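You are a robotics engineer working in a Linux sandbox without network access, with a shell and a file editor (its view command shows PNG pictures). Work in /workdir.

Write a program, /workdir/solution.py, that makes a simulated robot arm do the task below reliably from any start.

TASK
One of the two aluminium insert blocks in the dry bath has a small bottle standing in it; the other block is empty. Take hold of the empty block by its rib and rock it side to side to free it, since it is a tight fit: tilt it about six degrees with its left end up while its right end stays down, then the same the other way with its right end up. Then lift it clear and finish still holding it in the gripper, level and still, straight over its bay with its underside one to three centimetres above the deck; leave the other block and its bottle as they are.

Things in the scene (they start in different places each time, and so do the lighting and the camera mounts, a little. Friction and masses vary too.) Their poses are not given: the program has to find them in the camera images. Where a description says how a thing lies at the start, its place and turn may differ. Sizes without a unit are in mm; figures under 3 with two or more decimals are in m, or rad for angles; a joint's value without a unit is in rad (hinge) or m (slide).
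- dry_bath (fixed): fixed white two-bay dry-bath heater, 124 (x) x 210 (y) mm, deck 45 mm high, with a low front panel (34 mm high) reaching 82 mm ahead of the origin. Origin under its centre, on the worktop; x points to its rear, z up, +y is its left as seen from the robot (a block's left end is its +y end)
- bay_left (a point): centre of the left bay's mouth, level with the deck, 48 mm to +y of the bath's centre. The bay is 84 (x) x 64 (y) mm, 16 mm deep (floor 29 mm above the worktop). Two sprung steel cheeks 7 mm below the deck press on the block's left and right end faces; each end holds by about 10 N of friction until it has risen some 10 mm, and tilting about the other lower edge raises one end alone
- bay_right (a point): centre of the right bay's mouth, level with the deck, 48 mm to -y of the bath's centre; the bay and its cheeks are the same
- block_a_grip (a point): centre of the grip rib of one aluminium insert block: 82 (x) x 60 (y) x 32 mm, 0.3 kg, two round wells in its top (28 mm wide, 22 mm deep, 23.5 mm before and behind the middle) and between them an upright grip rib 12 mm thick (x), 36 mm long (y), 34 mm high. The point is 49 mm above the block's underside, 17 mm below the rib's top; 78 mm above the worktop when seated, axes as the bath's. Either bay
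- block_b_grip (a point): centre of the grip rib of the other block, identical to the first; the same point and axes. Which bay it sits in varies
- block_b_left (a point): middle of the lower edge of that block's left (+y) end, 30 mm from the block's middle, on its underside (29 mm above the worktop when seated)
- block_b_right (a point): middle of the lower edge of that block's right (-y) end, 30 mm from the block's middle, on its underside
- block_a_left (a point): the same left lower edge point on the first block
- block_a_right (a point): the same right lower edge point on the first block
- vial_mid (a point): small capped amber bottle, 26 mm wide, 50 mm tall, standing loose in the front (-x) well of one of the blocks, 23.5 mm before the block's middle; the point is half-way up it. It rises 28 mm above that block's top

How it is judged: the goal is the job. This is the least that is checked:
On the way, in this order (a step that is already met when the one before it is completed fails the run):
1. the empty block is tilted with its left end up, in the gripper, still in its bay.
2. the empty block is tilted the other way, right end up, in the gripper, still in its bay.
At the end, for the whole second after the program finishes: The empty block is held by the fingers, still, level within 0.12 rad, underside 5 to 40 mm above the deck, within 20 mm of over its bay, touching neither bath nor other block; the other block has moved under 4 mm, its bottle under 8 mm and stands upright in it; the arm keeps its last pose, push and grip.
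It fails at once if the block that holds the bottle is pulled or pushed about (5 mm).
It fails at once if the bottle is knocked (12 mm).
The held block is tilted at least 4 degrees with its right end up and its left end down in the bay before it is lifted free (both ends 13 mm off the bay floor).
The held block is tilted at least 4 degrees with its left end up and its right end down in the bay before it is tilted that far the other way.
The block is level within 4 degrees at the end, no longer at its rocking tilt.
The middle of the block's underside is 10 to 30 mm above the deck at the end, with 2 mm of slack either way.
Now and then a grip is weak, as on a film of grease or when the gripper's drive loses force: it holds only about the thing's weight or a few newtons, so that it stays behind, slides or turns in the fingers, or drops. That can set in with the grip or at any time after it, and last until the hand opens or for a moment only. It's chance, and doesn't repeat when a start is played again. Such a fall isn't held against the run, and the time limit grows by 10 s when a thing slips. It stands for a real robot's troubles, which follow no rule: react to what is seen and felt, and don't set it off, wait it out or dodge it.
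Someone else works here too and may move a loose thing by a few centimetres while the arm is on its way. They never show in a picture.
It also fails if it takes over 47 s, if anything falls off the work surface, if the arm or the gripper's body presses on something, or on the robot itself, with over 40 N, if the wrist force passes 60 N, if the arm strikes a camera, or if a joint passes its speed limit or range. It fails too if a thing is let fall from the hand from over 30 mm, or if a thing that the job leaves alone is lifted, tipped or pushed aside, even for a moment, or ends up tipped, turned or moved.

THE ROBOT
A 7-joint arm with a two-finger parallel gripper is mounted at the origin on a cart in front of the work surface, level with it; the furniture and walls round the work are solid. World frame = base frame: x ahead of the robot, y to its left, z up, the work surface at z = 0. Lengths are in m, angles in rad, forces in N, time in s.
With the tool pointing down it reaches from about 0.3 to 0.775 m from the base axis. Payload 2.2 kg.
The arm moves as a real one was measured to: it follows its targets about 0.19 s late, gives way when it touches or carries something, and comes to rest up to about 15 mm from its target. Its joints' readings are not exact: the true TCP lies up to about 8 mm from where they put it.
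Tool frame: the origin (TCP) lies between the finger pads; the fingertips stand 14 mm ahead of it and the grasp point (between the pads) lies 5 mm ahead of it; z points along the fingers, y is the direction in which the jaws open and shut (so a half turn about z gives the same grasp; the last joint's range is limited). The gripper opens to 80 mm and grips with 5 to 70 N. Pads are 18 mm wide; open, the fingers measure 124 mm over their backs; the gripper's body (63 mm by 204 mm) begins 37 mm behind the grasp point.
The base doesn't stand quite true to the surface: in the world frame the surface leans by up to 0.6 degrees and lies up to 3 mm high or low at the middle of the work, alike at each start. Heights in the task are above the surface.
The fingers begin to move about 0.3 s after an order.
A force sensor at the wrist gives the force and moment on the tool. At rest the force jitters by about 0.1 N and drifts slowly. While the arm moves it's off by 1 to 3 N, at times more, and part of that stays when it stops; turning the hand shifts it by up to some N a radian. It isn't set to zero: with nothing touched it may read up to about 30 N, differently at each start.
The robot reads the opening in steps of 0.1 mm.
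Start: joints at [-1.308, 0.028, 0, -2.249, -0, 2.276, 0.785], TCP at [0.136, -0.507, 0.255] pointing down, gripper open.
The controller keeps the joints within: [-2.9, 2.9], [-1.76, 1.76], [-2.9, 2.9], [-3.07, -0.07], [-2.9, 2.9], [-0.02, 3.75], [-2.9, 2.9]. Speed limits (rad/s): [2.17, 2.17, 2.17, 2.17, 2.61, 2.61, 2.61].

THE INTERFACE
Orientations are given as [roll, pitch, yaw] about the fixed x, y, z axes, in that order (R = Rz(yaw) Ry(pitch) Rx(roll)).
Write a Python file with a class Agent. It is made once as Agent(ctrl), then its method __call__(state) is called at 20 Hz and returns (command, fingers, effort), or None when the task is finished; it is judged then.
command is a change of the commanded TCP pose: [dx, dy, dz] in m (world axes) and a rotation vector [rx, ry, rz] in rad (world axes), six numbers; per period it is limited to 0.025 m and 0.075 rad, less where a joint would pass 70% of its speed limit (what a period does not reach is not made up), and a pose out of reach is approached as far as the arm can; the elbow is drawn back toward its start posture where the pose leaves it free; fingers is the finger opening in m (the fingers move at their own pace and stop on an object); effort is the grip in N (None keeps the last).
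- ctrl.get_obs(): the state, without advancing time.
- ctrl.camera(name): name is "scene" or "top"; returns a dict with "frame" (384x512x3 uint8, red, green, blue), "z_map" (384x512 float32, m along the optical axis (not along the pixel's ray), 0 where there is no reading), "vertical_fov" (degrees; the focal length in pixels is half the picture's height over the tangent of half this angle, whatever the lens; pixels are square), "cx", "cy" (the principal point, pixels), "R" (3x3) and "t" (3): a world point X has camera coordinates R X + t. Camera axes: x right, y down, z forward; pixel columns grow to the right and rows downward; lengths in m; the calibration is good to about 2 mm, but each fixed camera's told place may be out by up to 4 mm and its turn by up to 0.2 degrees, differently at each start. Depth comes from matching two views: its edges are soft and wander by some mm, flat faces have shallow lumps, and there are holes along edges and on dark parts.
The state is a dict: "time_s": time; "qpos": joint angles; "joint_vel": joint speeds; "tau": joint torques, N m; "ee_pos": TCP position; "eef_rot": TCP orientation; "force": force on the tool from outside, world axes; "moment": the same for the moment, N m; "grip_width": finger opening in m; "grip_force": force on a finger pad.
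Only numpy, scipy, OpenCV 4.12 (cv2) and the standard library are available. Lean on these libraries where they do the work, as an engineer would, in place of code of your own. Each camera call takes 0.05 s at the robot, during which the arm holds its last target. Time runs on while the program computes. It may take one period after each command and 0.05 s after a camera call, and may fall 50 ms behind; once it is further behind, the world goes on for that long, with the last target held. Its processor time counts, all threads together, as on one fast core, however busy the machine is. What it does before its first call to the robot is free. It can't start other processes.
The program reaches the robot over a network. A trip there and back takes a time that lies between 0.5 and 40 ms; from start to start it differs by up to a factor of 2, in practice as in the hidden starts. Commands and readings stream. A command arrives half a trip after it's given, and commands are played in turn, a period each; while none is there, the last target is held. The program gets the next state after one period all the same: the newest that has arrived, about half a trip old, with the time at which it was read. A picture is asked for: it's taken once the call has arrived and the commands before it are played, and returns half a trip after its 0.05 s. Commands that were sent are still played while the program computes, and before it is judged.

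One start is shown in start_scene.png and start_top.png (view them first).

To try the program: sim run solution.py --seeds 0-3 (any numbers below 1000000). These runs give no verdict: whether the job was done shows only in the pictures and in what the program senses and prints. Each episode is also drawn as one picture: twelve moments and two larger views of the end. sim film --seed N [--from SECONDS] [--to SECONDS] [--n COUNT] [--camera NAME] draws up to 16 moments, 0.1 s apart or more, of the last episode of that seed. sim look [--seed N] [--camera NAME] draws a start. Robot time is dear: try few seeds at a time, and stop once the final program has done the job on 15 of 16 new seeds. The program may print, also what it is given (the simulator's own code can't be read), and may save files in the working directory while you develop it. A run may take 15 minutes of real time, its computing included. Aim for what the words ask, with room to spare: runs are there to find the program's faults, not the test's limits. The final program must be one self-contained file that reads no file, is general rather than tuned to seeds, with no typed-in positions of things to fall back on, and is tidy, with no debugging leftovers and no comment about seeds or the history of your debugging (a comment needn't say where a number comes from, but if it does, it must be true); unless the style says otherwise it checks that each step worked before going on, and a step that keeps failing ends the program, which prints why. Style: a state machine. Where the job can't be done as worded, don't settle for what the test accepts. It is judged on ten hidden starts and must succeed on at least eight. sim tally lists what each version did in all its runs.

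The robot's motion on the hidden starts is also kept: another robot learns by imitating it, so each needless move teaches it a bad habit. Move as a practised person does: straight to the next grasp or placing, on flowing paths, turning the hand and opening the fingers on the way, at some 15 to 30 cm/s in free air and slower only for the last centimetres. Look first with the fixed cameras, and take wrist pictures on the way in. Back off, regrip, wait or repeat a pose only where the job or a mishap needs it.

View /workdir/start_scene.png

View /workdir/start_top.png

```bash
cd /workdir; ls -la; sim --help; sim run --help; sim look --help; sim film --help; nproc; python -V; python -c "import matplotlib"
```

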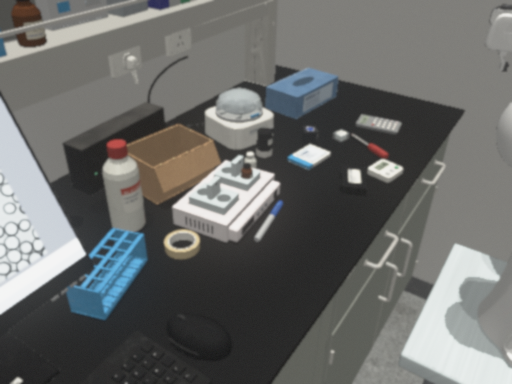

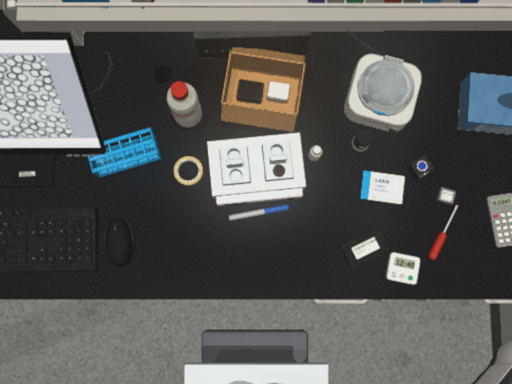

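```text
total 556
drwxr-xr-x  3 agent agent   4096 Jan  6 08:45 .
drwxr-xr-x 23 root  root    4096 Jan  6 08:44 ..
drwxr-xr-x  2 agent agent   4096 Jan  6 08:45 pics
-rw-r--r--  1 agent agent 257167 Jan  1  1970 start_scene.png
-rw-r--r--  1 agent agent 298082 Jan  1  1970 start_top.png
usage: sim [-h] {run,look,film,tally} ...

positional arguments:
  {run,look,film,tally}

options:
  -h, --help            show this help message and exit
usage: sim run [-h] [--seeds SEEDS] [--film] program

positional arguments:
  program

options:
  -h, --help     show this help message and exit
  --seeds SEEDS
  --film
usage: sim look [-h] [--seed SEED] [--camera CAMERA]

options:
  -h, --help       show this help message and exit
  --seed SEED
  --camera CAMERA
usage: sim film [-h] [--seed SEED] [--from START] [--to STOP] [--n N]
                [--camera CAMERA]

options:
  -h, --help       show this help message and exit
  --seed SEED
  --from START
  --to STOP
  --n N
  --camera CAMERA
4
Python 3.13.15
Traceback (most recent call last):
  File "<string>", line 1, in <module>
    import matplotlib
ModuleNotFoundError: No module named 'matplotlib'
```

```bash
cd /workdir; mkdir -p data; cat > grab.py <<'E'
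import numpy as np, pickle, os, time
class Agent:
    def __init__(s, ctrl):
        d={'obs':ctrl.get_obs()}
        for n in ('top','scene'):
            d[n]=[ctrl.camera(n) for _ in range(3)]
        d['obs2']=ctrl.get_obs()
        k=len(os.listdir('/workdir/data'))
        pickle.dump(d,open('/workdir/data/%d_%d.pkl'%(k,os.getpid()),'wb'))
        print(k,d['obs'],d['obs2']['time_s'])
        for n in ('top','scene'):
            c=d[n][0]; print(n,{k:v for k,v in c.items() if k not in('frame','z_map')}, -np.array(c['R']).T@c['t'])
    def __call__(s,st): return None
E
sim run grab.py --seeds 0-7; ls data pics
```

```text
seed 0: ran (1.64 s)
  peaks (forces smoothed over 0.04 s; joint_speed as a share of its limit): {'wrist_N': 0.06, 'joint_speed': 0.0}
  printed:
    3 {'time_s': 0.0, 'qpos': array([-1.30810306e+00,  2.67763877e-02,  1.65636560e-03, -2.24810904e+00,
           -3.08005551e-08,  2.27645640e+00,  7.85405687e-01]), 'joint_vel': array([-0.00067077, -0.00056978, -0.00023702, -0.00050599,  0.00038328,
            0.00160166,  0.00024038]), 'tau': array([ -0.12216752, -28.89288455,  -0.10868192,  20.70199029,
             0.47728142,   2.22006815,   0.03810687]), 'ee_pos': array([ 0.13726585, -0.50709466,  0.25551959]), 'eef_rot': array([-3.14154832e+00, -1.57101116e-03, -1.30645602e+00]), 'force': array([  5.93495794,  11.53417365, -19.32785342]), 'moment': array([ 0.38120784, -0.00853453,  0.10904042]), 'grip_force': 0.0, 'grip_width': 0.080475} 0.3417
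    top {'vertical_fov': 35.1328093544275, 'cx': 252.84324903247057, 'cy': 196.06318584994006, 'R': array([[ 0.00408511, -0.99998376,  0.00397295],
           [-0.99331936, -0.00451602, -0.1153094 ],
           [ 0.11532547, -0.00347535, -0.99332168]]), 't': array([0.03013283, 0.51352918, 1.331162  ])} [0.3564585 0.0370777 1.3813671]
    scene {'vertical_fov': 42.90168742648345, 'cx': 259.7702710437351, 'cy': 190.27461176725288, 'R': array([[-0.87392035, -0.4857603 , -0.01732498],
           [-0.26330783,  0.50306968, -0.82315848],
           [ 0.40857338, -0.71481314, -0.56754732]]), 't': array([0.41925667, 0.18422172, 0.80646694])} [0.08540303 0.68745505 0.61661544]
seed 1: ran (1.63 s)
  peaks (forces smoothed over 0.04 s; joint_speed as a share of its limit): {'wrist_N': 0.06, 'joint_speed': 0.0}
  printed:
    2 {'time_s': 0.0, 'qpos': array([-1.30809946e+00,  2.67796893e-02,  1.65134161e-03, -2.24811263e+00,
            9.86858494e-07,  2.27646593e+00,  7.85398566e-01]), 'joint_vel': array([-0.0005682 , -0.0003093 ,  0.00110113,  0.00010078,  0.00047132,
            0.00106927,  0.00044132]), 'tau': array([ -0.11630752, -28.84928061,  -0.08771991,  20.75389592,
             0.51612327,   2.23681512,   0.03742415]), 'ee_pos': array([ 0.1372653 , -0.50709512,  0.25551714]), 'eef_rot': array([-3.14154768e+00, -1.57365262e-03, -1.30645098e+00]), 'force': array([  1.75276734, -10.90518352,  -4.98150173]), 'moment': array([ 0.03100357, -0.02105777,  0.03195298]), 'grip_force': 0.0, 'grip_width': 0.080475} 0.3333
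    top {'vertical_fov': 35.1328093544275, 'cx': 252.84324903247057, 'cy': 196.06318584994006, 'R': array([[-0.01928714, -0.99978122,  0.00809472],
           [-0.99569542,  0.01847295, -0.0908261 ],
           [ 0.09065669, -0.00981165, -0.99583387]]), 't': array([0.02138078, 0.48188346, 1.34047583])} [0.35869842 0.02562657 1.37848576]
    scene {'vertical_fov': 42.90168742648345, 'cx': 259.7702710437351, 'cy': 190.27461176725288, 'R': array([[-8.49068872e-01, -5.28282157e-01,  1.14002279e-04],
           [-3.02588857e-01,  4.86151795e-01, -8.19814867e-01],
           [ 4.33038144e-01, -6.96113780e-01, -5.72628651e-01]]), 't': array([0.45802978, 0.1968105 , 0.80299412])} [0.10072441 0.70526445 0.62111339]
seed 2: ran (1.63 s)
  peaks (forces smoothed over 0.04 s; joint_speed as a share of its limit): {'wrist_N': 0.06, 'joint_speed': 0.0}
  printed:
    1 {'time_s': 0.0, 'qpos': array([-1.30809461e+00,  2.67798126e-02,  1.65365858e-03, -2.24810938e+00,
           -2.93256379e-06,  2.27646882e+00,  7.85400967e-01]), 'joint_vel': array([ 4.67836363e-04, -2.94564540e-05,  7.64173083e-04, -1.01731891e-03,
            3.84740141e-04,  7.11391385e-04,  2.24515475e-04]), 'tau': array([-1.22954153e-01, -2.88893041e+01, -1.52889465e-01,  2.07015147e+01,
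            4.89227192e-01,  2.22302749e+00, -9.05770548e-03]), 'ee_pos': array([ 0.13726904, -0.50709603,  0.25551875]), 'eef_rot': array([-3.14155060e+00, -1.57966954e-03, -1.30644367e+00]), 'force': array([ -0.44260439,  -4.2301094 , -16.56250882]), 'moment': array([ 0.08392759, -0.24734367,  0.05893253]), 'grip_force': 0.0, 'grip_width': 0.080475} 0.3333
    top {'vertical_fov': 35.1328093544275, 'cx': 252.84324903247057, 'cy': 196.06318584994006, 'R': array([[-2.89853208e-02, -9.99573138e-01, -3.65968685e-03],
           [-9.93413193e-01,  2.92123668e-02, -1.10801016e-01],
           [ 1.10860627e-01,  4.23978208e-04, -9.93835873e-01]]), 't': array([0.03419518, 0.49618452, 1.35845634])} [0.34330808 0.0191099  1.40518554]
    scene {'vertical_fov': 42.90168742648345, 'cx': 259.7702710437351, 'cy': 190.27461176725288, 'R': array([[-0.85565774, -0.51750334,  0.00633398],
           [-0.30191136,  0.48917543, -0.81826458],
           [ 0.42035623, -0.70206672, -0.57480688]]), 't': array([0.42047242, 0.20244105, 0.80761176])} [0.0814151  0.68556404 0.62720788]
seed 3: ran (1.64 s)
  peaks (forces smoothed over 0.04 s; joint_speed as a share of its limit): {'wrist_N': 0.06, 'joint_speed': 0.0}
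  printed:
    0 {'time_s': 0.0, 'qpos': array([-1.30809810e+00,  2.67791644e-02,  1.65006044e-03, -2.24810979e+00,
            5.83542732e-06,  2.27646404e+00,  7.85402103e-01]), 'joint_vel': array([ 1.01724574e-04,  1.08969654e-04,  2.05434309e-04, -8.54015069e-04,
            4.49343627e-05,  1.10121496e-04,  1.33049852e-04]), 'tau': array([ -0.07868477, -28.87068369,  -0.13012432,  20.66169324,
             0.48809357,   2.24833632,   0.04652448]), 'ee_pos': array([ 0.137266  , -0.50709572,  0.25551849]), 'eef_rot': array([-3.14154402e+00, -1.57511949e-03, -1.30645759e+00]), 'force': array([ 5.41662441, -0.07097845,  0.40974823]), 'moment': array([-0.00780472, -0.07480883,  0.03643991]), 'grip_force': 0.0, 'grip_width': 0.080475} 0.3417
    top {'vertical_fov': 35.1328093544275, 'cx': 252.84324903247057, 'cy': 196.06318584994006, 'R': array([[-0.01255088, -0.9999166 , -0.00304289],
           [-0.99508514,  0.01278906, -0.09819372],
           [ 0.09822445,  0.00179551, -0.99516267]]), 't': array([0.02731311, 0.49429216, 1.35842426])} [0.35877511 0.01855023 1.40047261]
    scene {'vertical_fov': 42.90168742648345, 'cx': 259.7702710437351, 'cy': 190.27461176725288, 'R': array([[-0.84780604, -0.52982676,  0.02255047],
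           [-0.31933751,  0.47611699, -0.81935107],
           [ 0.42337746, -0.70185199, -0.57284841]]), 't': array([0.43152923, 0.21432545, 0.8124286 ])} [0.09033128 0.69679638 0.63127503]
seed 4: ran (1.64 s)
  peaks (forces smoothed over 0.04 s; joint_speed as a share of its limit): {'wrist_N': 0.06, 'joint_speed': 0.0}
  printed:
    4 {'time_s': 0.0, 'qpos': array([-1.30809861e+00,  2.67798409e-02,  1.65264130e-03, -2.24810690e+00,
            1.73833625e-06,  2.27646379e+00,  7.85394285e-01]), 'joint_vel': array([-1.72174392e-04, -5.90761152e-04,  2.18497816e-05, -3.40573234e-04,
            3.13935784e-04,  3.96381682e-04,  1.31231319e-04]), 'tau': array([-1.07306116e-01, -2.89245930e+01, -1.46058620e-01,  2.07095111e+01,
            4.68257588e-01,  2.28043121e+00, -1.96207581e-02]), 'ee_pos': array([ 0.13726693, -0.50709653,  0.25551936]), 'eef_rot': array([-3.14154708e+00, -1.57708657e-03, -1.30644504e+00]), 'force': array([-13.42496303,  -1.07808147,  -4.08657548]), 'moment': array([-0.04856874,  0.36359901,  0.12224802]), 'grip_force': 0.0, 'grip_width': 0.080475} 0.3417
    top {'vertical_fov': 35.1328093544275, 'cx': 252.84324903247057, 'cy': 196.06318584994006, 'R': array([[-0.03145294, -0.99947915,  0.00722095],
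           [-0.99260752,  0.03038777, -0.11750276],
           [ 0.11722213, -0.01086338, -0.9930463 ]]), 't': array([0.02550836, 0.51875048, 1.32439348])} [0.36046972 0.02411879 1.37595447]
    scene {'vertical_fov': 42.90168742648345, 'cx': 259.7702710437351, 'cy': 190.27461176725288, 'R': array([[-0.85689905, -0.51538822,  0.00995007],
           [-0.30596282,  0.49297833, -0.81446861],
           [ 0.41486236, -0.70096173, -0.5801223 ]]), 't': array([0.44181214, 0.20261895, 0.82802378])} [0.09706637 0.708231   0.64098577]
seed 5: ran (1.64 s)
  peaks (forces smoothed over 0.04 s; joint_speed as a share of its limit): {'wrist_N': 0.06, 'joint_speed': 0.0}
  printed:
    5 {'time_s': 0.0, 'qpos': array([-1.30809783e+00,  2.67760210e-02,  1.65170457e-03, -2.24811528e+00,
            2.42268649e-06,  2.27645926e+00,  7.85393194e-01]), 'joint_vel': array([-0.0003134 , -0.00090102,  0.00055713, -0.00051692,  0.00035409,
           -0.00034773, -0.00027542]), 'tau': array([ -0.08911902, -28.93518363,  -0.1060949 ,  20.6416226 ,
             0.46038915,   2.21219852,   0.05590098]), 'ee_pos': array([ 0.13726589, -0.50709276,  0.25551733]), 'eef_rot': array([-3.14154659e+00, -1.56799750e-03, -1.30644455e+00]), 'force': array([  2.69230268, -13.58574456,  -2.63729878]), 'moment': array([-0.91278563, -0.09188798, -0.43578053]), 'grip_force': 0.0, 'grip_width': 0.080475} 0.3417
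    top {'vertical_fov': 35.1328093544275, 'cx': 252.84324903247057, 'cy': 196.06318584994006, 'R': array([[-0.01842671, -0.99982388,  0.00355947],
           [-0.99228663,  0.01785107, -0.12267267],
           [ 0.12258752, -0.00579247, -0.9924408 ]]), 't': array([0.02587663, 0.50375263, 1.35399375])} [0.33436108 0.02472252 1.40546322]
    scene {'vertical_fov': 42.90168742648345, 'cx': 259.7702710437351, 'cy': 190.27461176725288, 'R': array([[-0.84934741, -0.52778516, -0.00719711],
           [-0.28187215,  0.4650515 , -0.83921105],
           [ 0.44627017, -0.71075307, -0.54375823]]), 't': array([0.45880933, 0.21294453, 0.80299613])} [0.09135844 0.71385455 0.61864326]
seed 6: ran (1.64 s)
  peaks (forces smoothed over 0.04 s; joint_speed as a share of its limit): {'wrist_N': 0.06, 'joint_speed': 0.0}
  printed:
    6 {'time_s': 0.0, 'qpos': array([-1.30810339e+00,  2.67754293e-02,  1.65157445e-03, -2.24811133e+00,
           -4.12978221e-06,  2.27646820e+00,  7.85399427e-01]), 'joint_vel': array([ 7.68523518e-05, -6.45668343e-04,  1.20027783e-04, -2.88693759e-04,
            1.87688445e-04,  3.53530320e-04,  1.97653257e-04]), 'tau': array([-7.03278458e-02, -2.88515401e+01, -1.06821046e-01,  2.07098124e+01,
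            4.41121675e-01,  2.24537829e+00,  6.98071412e-03]), 'ee_pos': array([ 0.13726327, -0.50709702,  0.25552014]), 'eef_rot': array([-3.14155158e+00, -1.58147605e-03, -1.30645221e+00]), 'force': array([-6.07333689, 15.30873826,  1.71465576]), 'moment': array([ 0.48581637,  0.23969555, -0.41821703]), 'grip_force': 0.0, 'grip_width': 0.080475} 0.3417
    top {'vertical_fov': 35.1328093544275, 'cx': 252.84324903247057, 'cy': 196.06318584994006, 'R': array([[ 0.02300072, -0.99973464, -0.00127277],
           [-0.99389304, -0.02272885, -0.10798159],
           [ 0.10792401,  0.00374866, -0.99415208]]), 't': array([-6.04486956e-04,  4.92761321e-01,  1.35968116e+00])} [0.34302371 0.0054986  1.40493823]
    scene {'vertical_fov': 42.90168742648345, 'cx': 259.7702710437351, 'cy': 190.27461176725288, 'R': array([[-0.86646682, -0.49901899, -0.01467262],
           [-0.27274048,  0.49777787, -0.82330421],
           [ 0.41814815, -0.70936397, -0.56741069]]), 't': array([0.45459397, 0.20143855, 0.82766161])} [0.10274587 0.7136927  0.64213934]
seed 7: ran (1.64 s)
  peaks (forces smoothed over 0.04 s; joint_speed as a share of its limit): {'wrist_N': 0.06, 'joint_speed': 0.0}
  printed:
    7 {'time_s': 0.0, 'qpos': array([-1.30810207e+00,  2.67799638e-02,  1.65080687e-03, -2.24811666e+00,
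            1.76737711e-06,  2.27646043e+00,  7.85399238e-01]), 'joint_vel': array([ 6.23647884e-05, -2.17731356e-04,  9.19427524e-04, -9.07956146e-04,
            3.03393632e-04,  8.11275142e-04, -1.31420013e-04]), 'tau': array([ -0.03269653, -28.91953932,  -0.17934115,  20.7501633 ,
             0.46505158,   2.17318945,   0.04131166]), 'ee_pos': array([ 0.13726307, -0.50709289,  0.25551476]), 'eef_rot': array([-3.14154710e+00, -1.56383763e-03, -1.30645530e+00]), 'force': array([  3.2093942 , -10.75912058,   1.20650081]), 'moment': array([-0.26198744, -0.08222102, -0.08777803]), 'grip_force': 0.0, 'grip_width': 0.080475} 0.3417
    top {'vertical_fov': 35.1328093544275, 'cx': 252.84324903247057, 'cy': 196.06318584994006, 'R': array([[-0.01651301, -0.99947866,  0.02774411],
           [-0.99525646,  0.01376992, -0.09630662],
           [ 0.09587438, -0.02920282, -0.99496497]]), 't': array([0.00339753, 0.49069709, 1.33421836])} [0.3605082  0.03560183 1.37466365]
    scene {'vertical_fov': 42.90168742648345, 'cx': 259.7702710437351, 'cy': 190.27461176725288, 'R': array([[-0.84891161, -0.52848671, -0.00713305],
           [-0.27951587,  0.46036054, -0.84257881],
           [ 0.44857548, -0.71328114, -0.53852582]]), 't': array([0.43146956, 0.21941114, 0.79274641])} [0.07200181 0.69246875 0.61486329]
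8 run
data:
0_869.pkl
1_874.pkl
2_871.pkl
3_868.pkl
4_903.pkl
5_906.pkl
6_909.pkl
7_912.pkl

pics:
```

```bash
cd /workdir; cat > v.py <<'E'
import numpy as np, pickle, glob, cv2
fs=sorted(glob.glob('data/*.pkl'))
D=[pickle.load(open(f,'rb')) for f in fs]
def cloud(c):
    z=c['z_map']; f=192/np.tan(np.radians(c['vertical_fov'])/2)
    v,u=np.mgrid[:384,:512]
    P=np.stack([(u-c['cx'])/f*z,(v-c['cy'])/f*z,z],-1)
    return (P-c['t'])@np.array(c['R'])
if __name__=='__main__':
    cv2.imwrite('a.png',np.vstack([np.hstack([d['top'][0]['frame'][...,::-1] for d in D[i:i+4]]) for i in (0,4)]))
    rows=[]
    for d in D[:3]:
        r=[]
        for n,(x,y) in (('top',(190,100)),('scene',(160,125))):
            c=d[n][0]; P=cloud(c)
            h=cv2.applyColorMap(np.clip((P[...,2]+.01)/.12*255,0,255).astype('u1'),cv2.COLORMAP_TURBO); h[c['z_map']==0]=0
            for im in (c['frame'][...,::-1],h):
                r.append(cv2.resize(im[y:y+130,x:x+140],None,fx=3.5,fy=3.5,interpolation=cv2.INTER_NEAREST))
        rows.append(np.hstack(r))
    cv2.imwrite('b.png',np.vstack(rows))
E
python v.py
```

View /workdir/a.png

View /workdir/b.png

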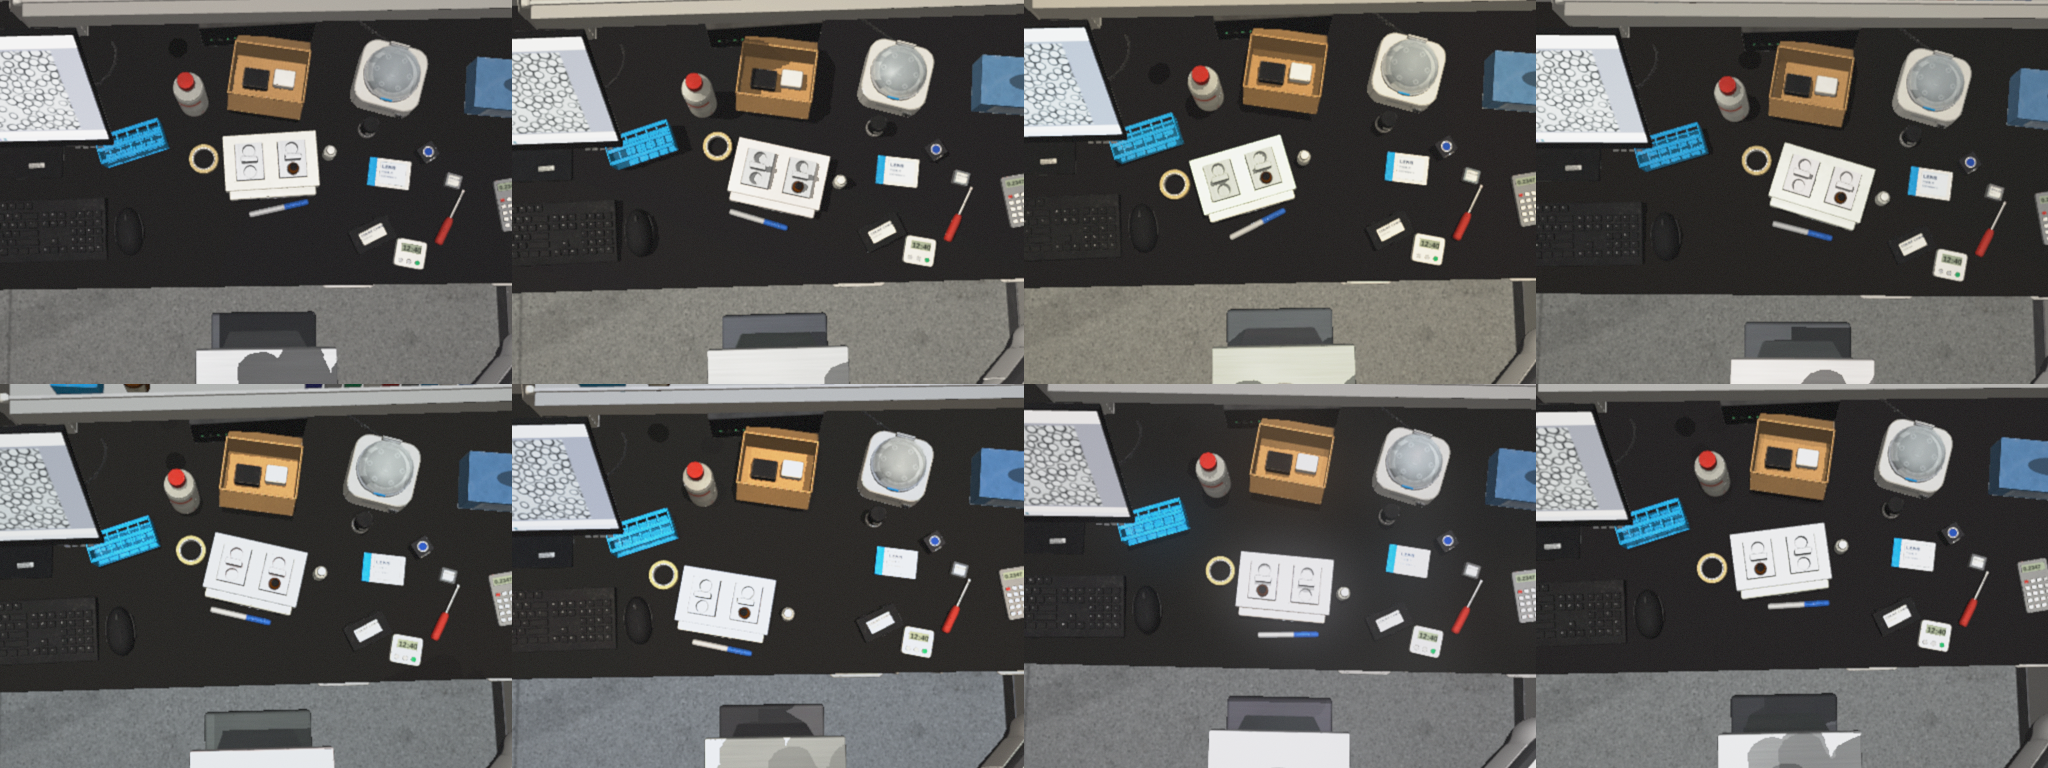

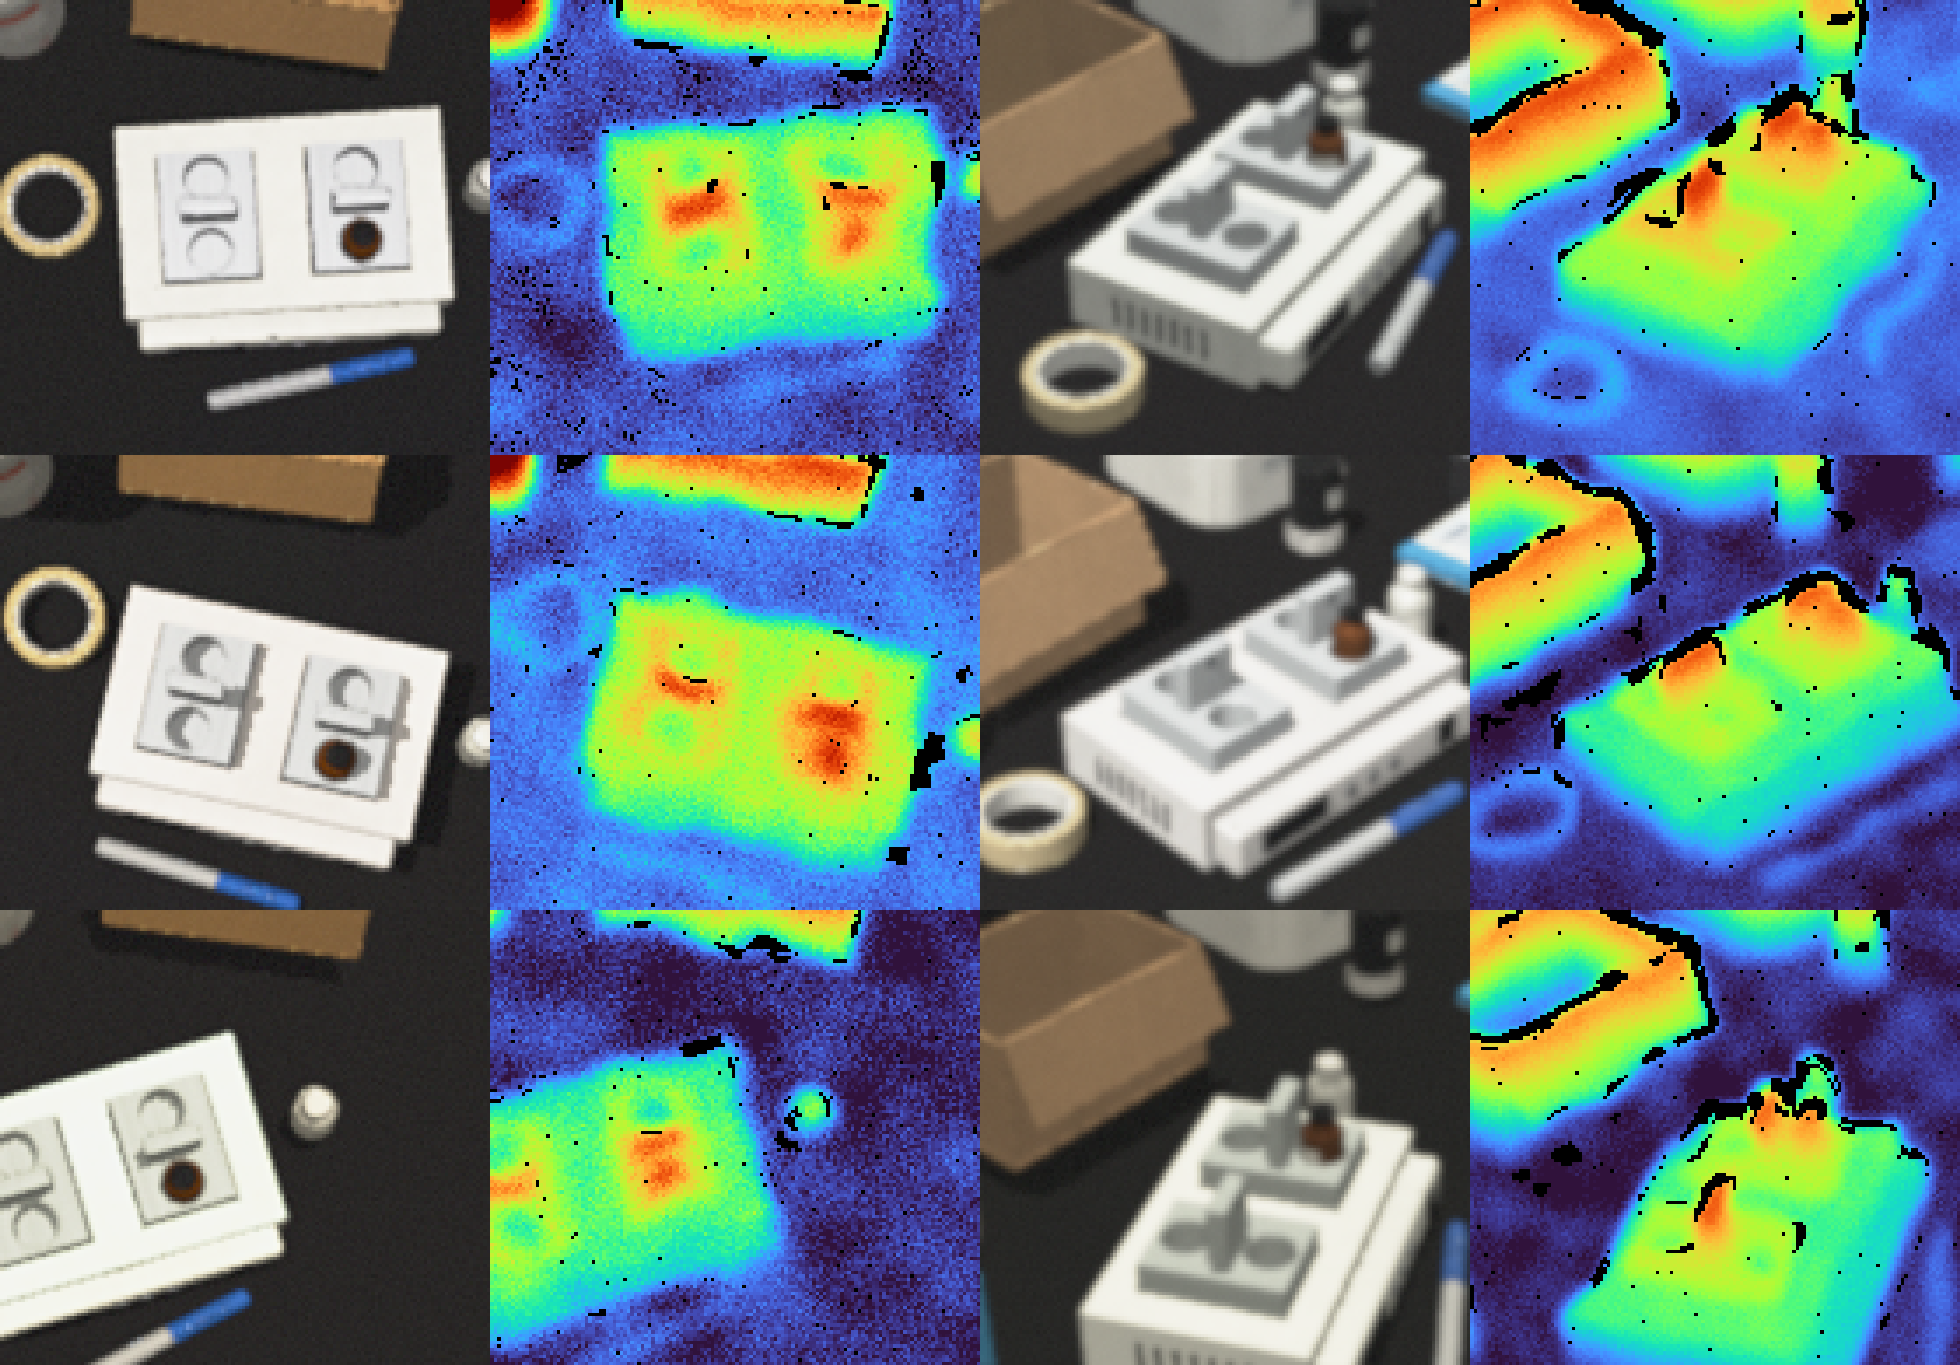

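```bash
cd /workdir; cat > p1.py <<'E'
from v import *
from scipy.optimize import least_squares
from scipy.ndimage import map_coordinates
def F(c): return 192/np.tan(np.radians(c['vertical_fov'])/2)
def proj(c,X):
    P=X@np.array(c['R']).T+c['t']; return P[...,:2]/P[...,2:]*F(c)+[c['cx'],c['cy']]
def onplane(c,uv,z):
    R=np.array(c['R']); o=-R.T@c['t']; d=np.c_[(uv-[c['cx'],c['cy']])/F(c),np.ones(len(uv))]@R
    return o+d*((z-o[2])/d[:,2])[:,None]
def W(p,X):
    c,s=np.cos(p[2]),np.sin(p[2]); return X@np.array([[c,s,0],[-s,c,0],[0,0,1]])+[p[0],p[1],0]
def coarse(c):
    P=cloud(c); g=c['frame'].min(2)
    m=(g>130).astype('u1'); m=cv2.morphologyEx(m,cv2.MORPH_CLOSE,np.ones((3,3)));m=cv2.morphologyEx(m,cv2.MORPH_OPEN,np.ones((5,5)))
    best=None
    for k in cv2.findContours(m,cv2.RETR_EXTERNAL,cv2.CHAIN_APPROX_NONE)[0]:
        if len(k)<100: continue
        X=onplane(c,k[:,0].astype(float),.045)
        (x,y),(a,b),t=cv2.minAreaRect((X[:,:2]*1000).astype('f4'))
        if a>b: a,b,t=b,a,t+90
        t=(t+90)%180-90
        e=abs(a-144)+abs(b-210)
        if best is None or e<best[0]: best=(e,x,y,a,b,t)
    e,x,y,a,b,t=best; t=np.radians(t)
    return np.array([x/1e3+.01*np.cos(t),y/1e3+.01*np.sin(t),t]),best
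def box(x0,x1,y0,y1,z0,z1):
    E=[]
    for z in (z0,z1):
        q=[(x0,y0,z),(x1,y0,z),(x1,y1,z),(x0,y1,z)]
        E+=[(q[i],q[(i+1)%4]) for i in range(4)]
    E+=[((x,y,z0),(x,y,z1)) for x in (x0,x1) for y in (y0,y1)]
    return np.array(E)*1e-3
if __name__=='__main__':
  T=[]
  for d in D:
    p,b=coarse(d['top'][0]); print(p,np.round(b,1))
    E=np.vstack([box(-62,62,-105,105,0,45),box(-82,-62,-95,95,0,34)]+[box(-41,41,y-30,y+30,45,61) for y in(-48,48)]+[box(-6,6,y-18,y+18,61,95) for y in(-48,48)])
    r=[]
    for n in ('top','scene'):
        c=d[n][0]; o=(proj(c,W(p,np.array([[0,0,.04]])))[0]-[70,60]).astype(int)
        im=cv2.resize(c['frame'][o[1]:o[1]+120,o[0]:o[0]+140,::-1],None,fx=7,fy=7,interpolation=cv2.INTER_CUBIC)
        for e in E:
            q=((proj(c,W(p,e))-o+.5)*7-.5).round().astype(int); cv2.line(im,q[0],q[1],(0,0,255),1)
        r.append(im)
    T.append(np.hstack(r))
  cv2.imwrite('a.png',np.vstack([T[1],T[5]]))
E
python p1.py
```

View /workdir/a.png

```text
[ 0.5731743  -0.01967527  0.05019309] [  4.6 563.2 -20.2 146.3 212.3   2.9]
[ 0.54671875 -0.01259838 -0.24412705] [  5.  537.  -10.2 146.5 212.5 -14. ]
[0.53020581 0.08830419 0.26830842] [  3.5 520.6  85.7 146.  211.5  15.4]
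[ 0.54357027 -0.04009948 -0.29130868] [  4.5 534.  -37.2 146.4 212.1 -16.7]
[ 0.54192236  0.00417867 -0.25468369] [  3.  532.2   6.7 145.6 211.5 -14.6]
[ 0.46042564  0.1069721  -0.18002516] [  2.8 450.6 108.8 145.3 211.5 -10.3]
[ 0.48596275 -0.0066179  -0.07431658] [  4.5 476.   -5.9 146.1 212.4  -4.3]
[0.54256756 0.01460328 0.11668049] [  3.8 532.6  13.4 145.8 212.    6.7]
```

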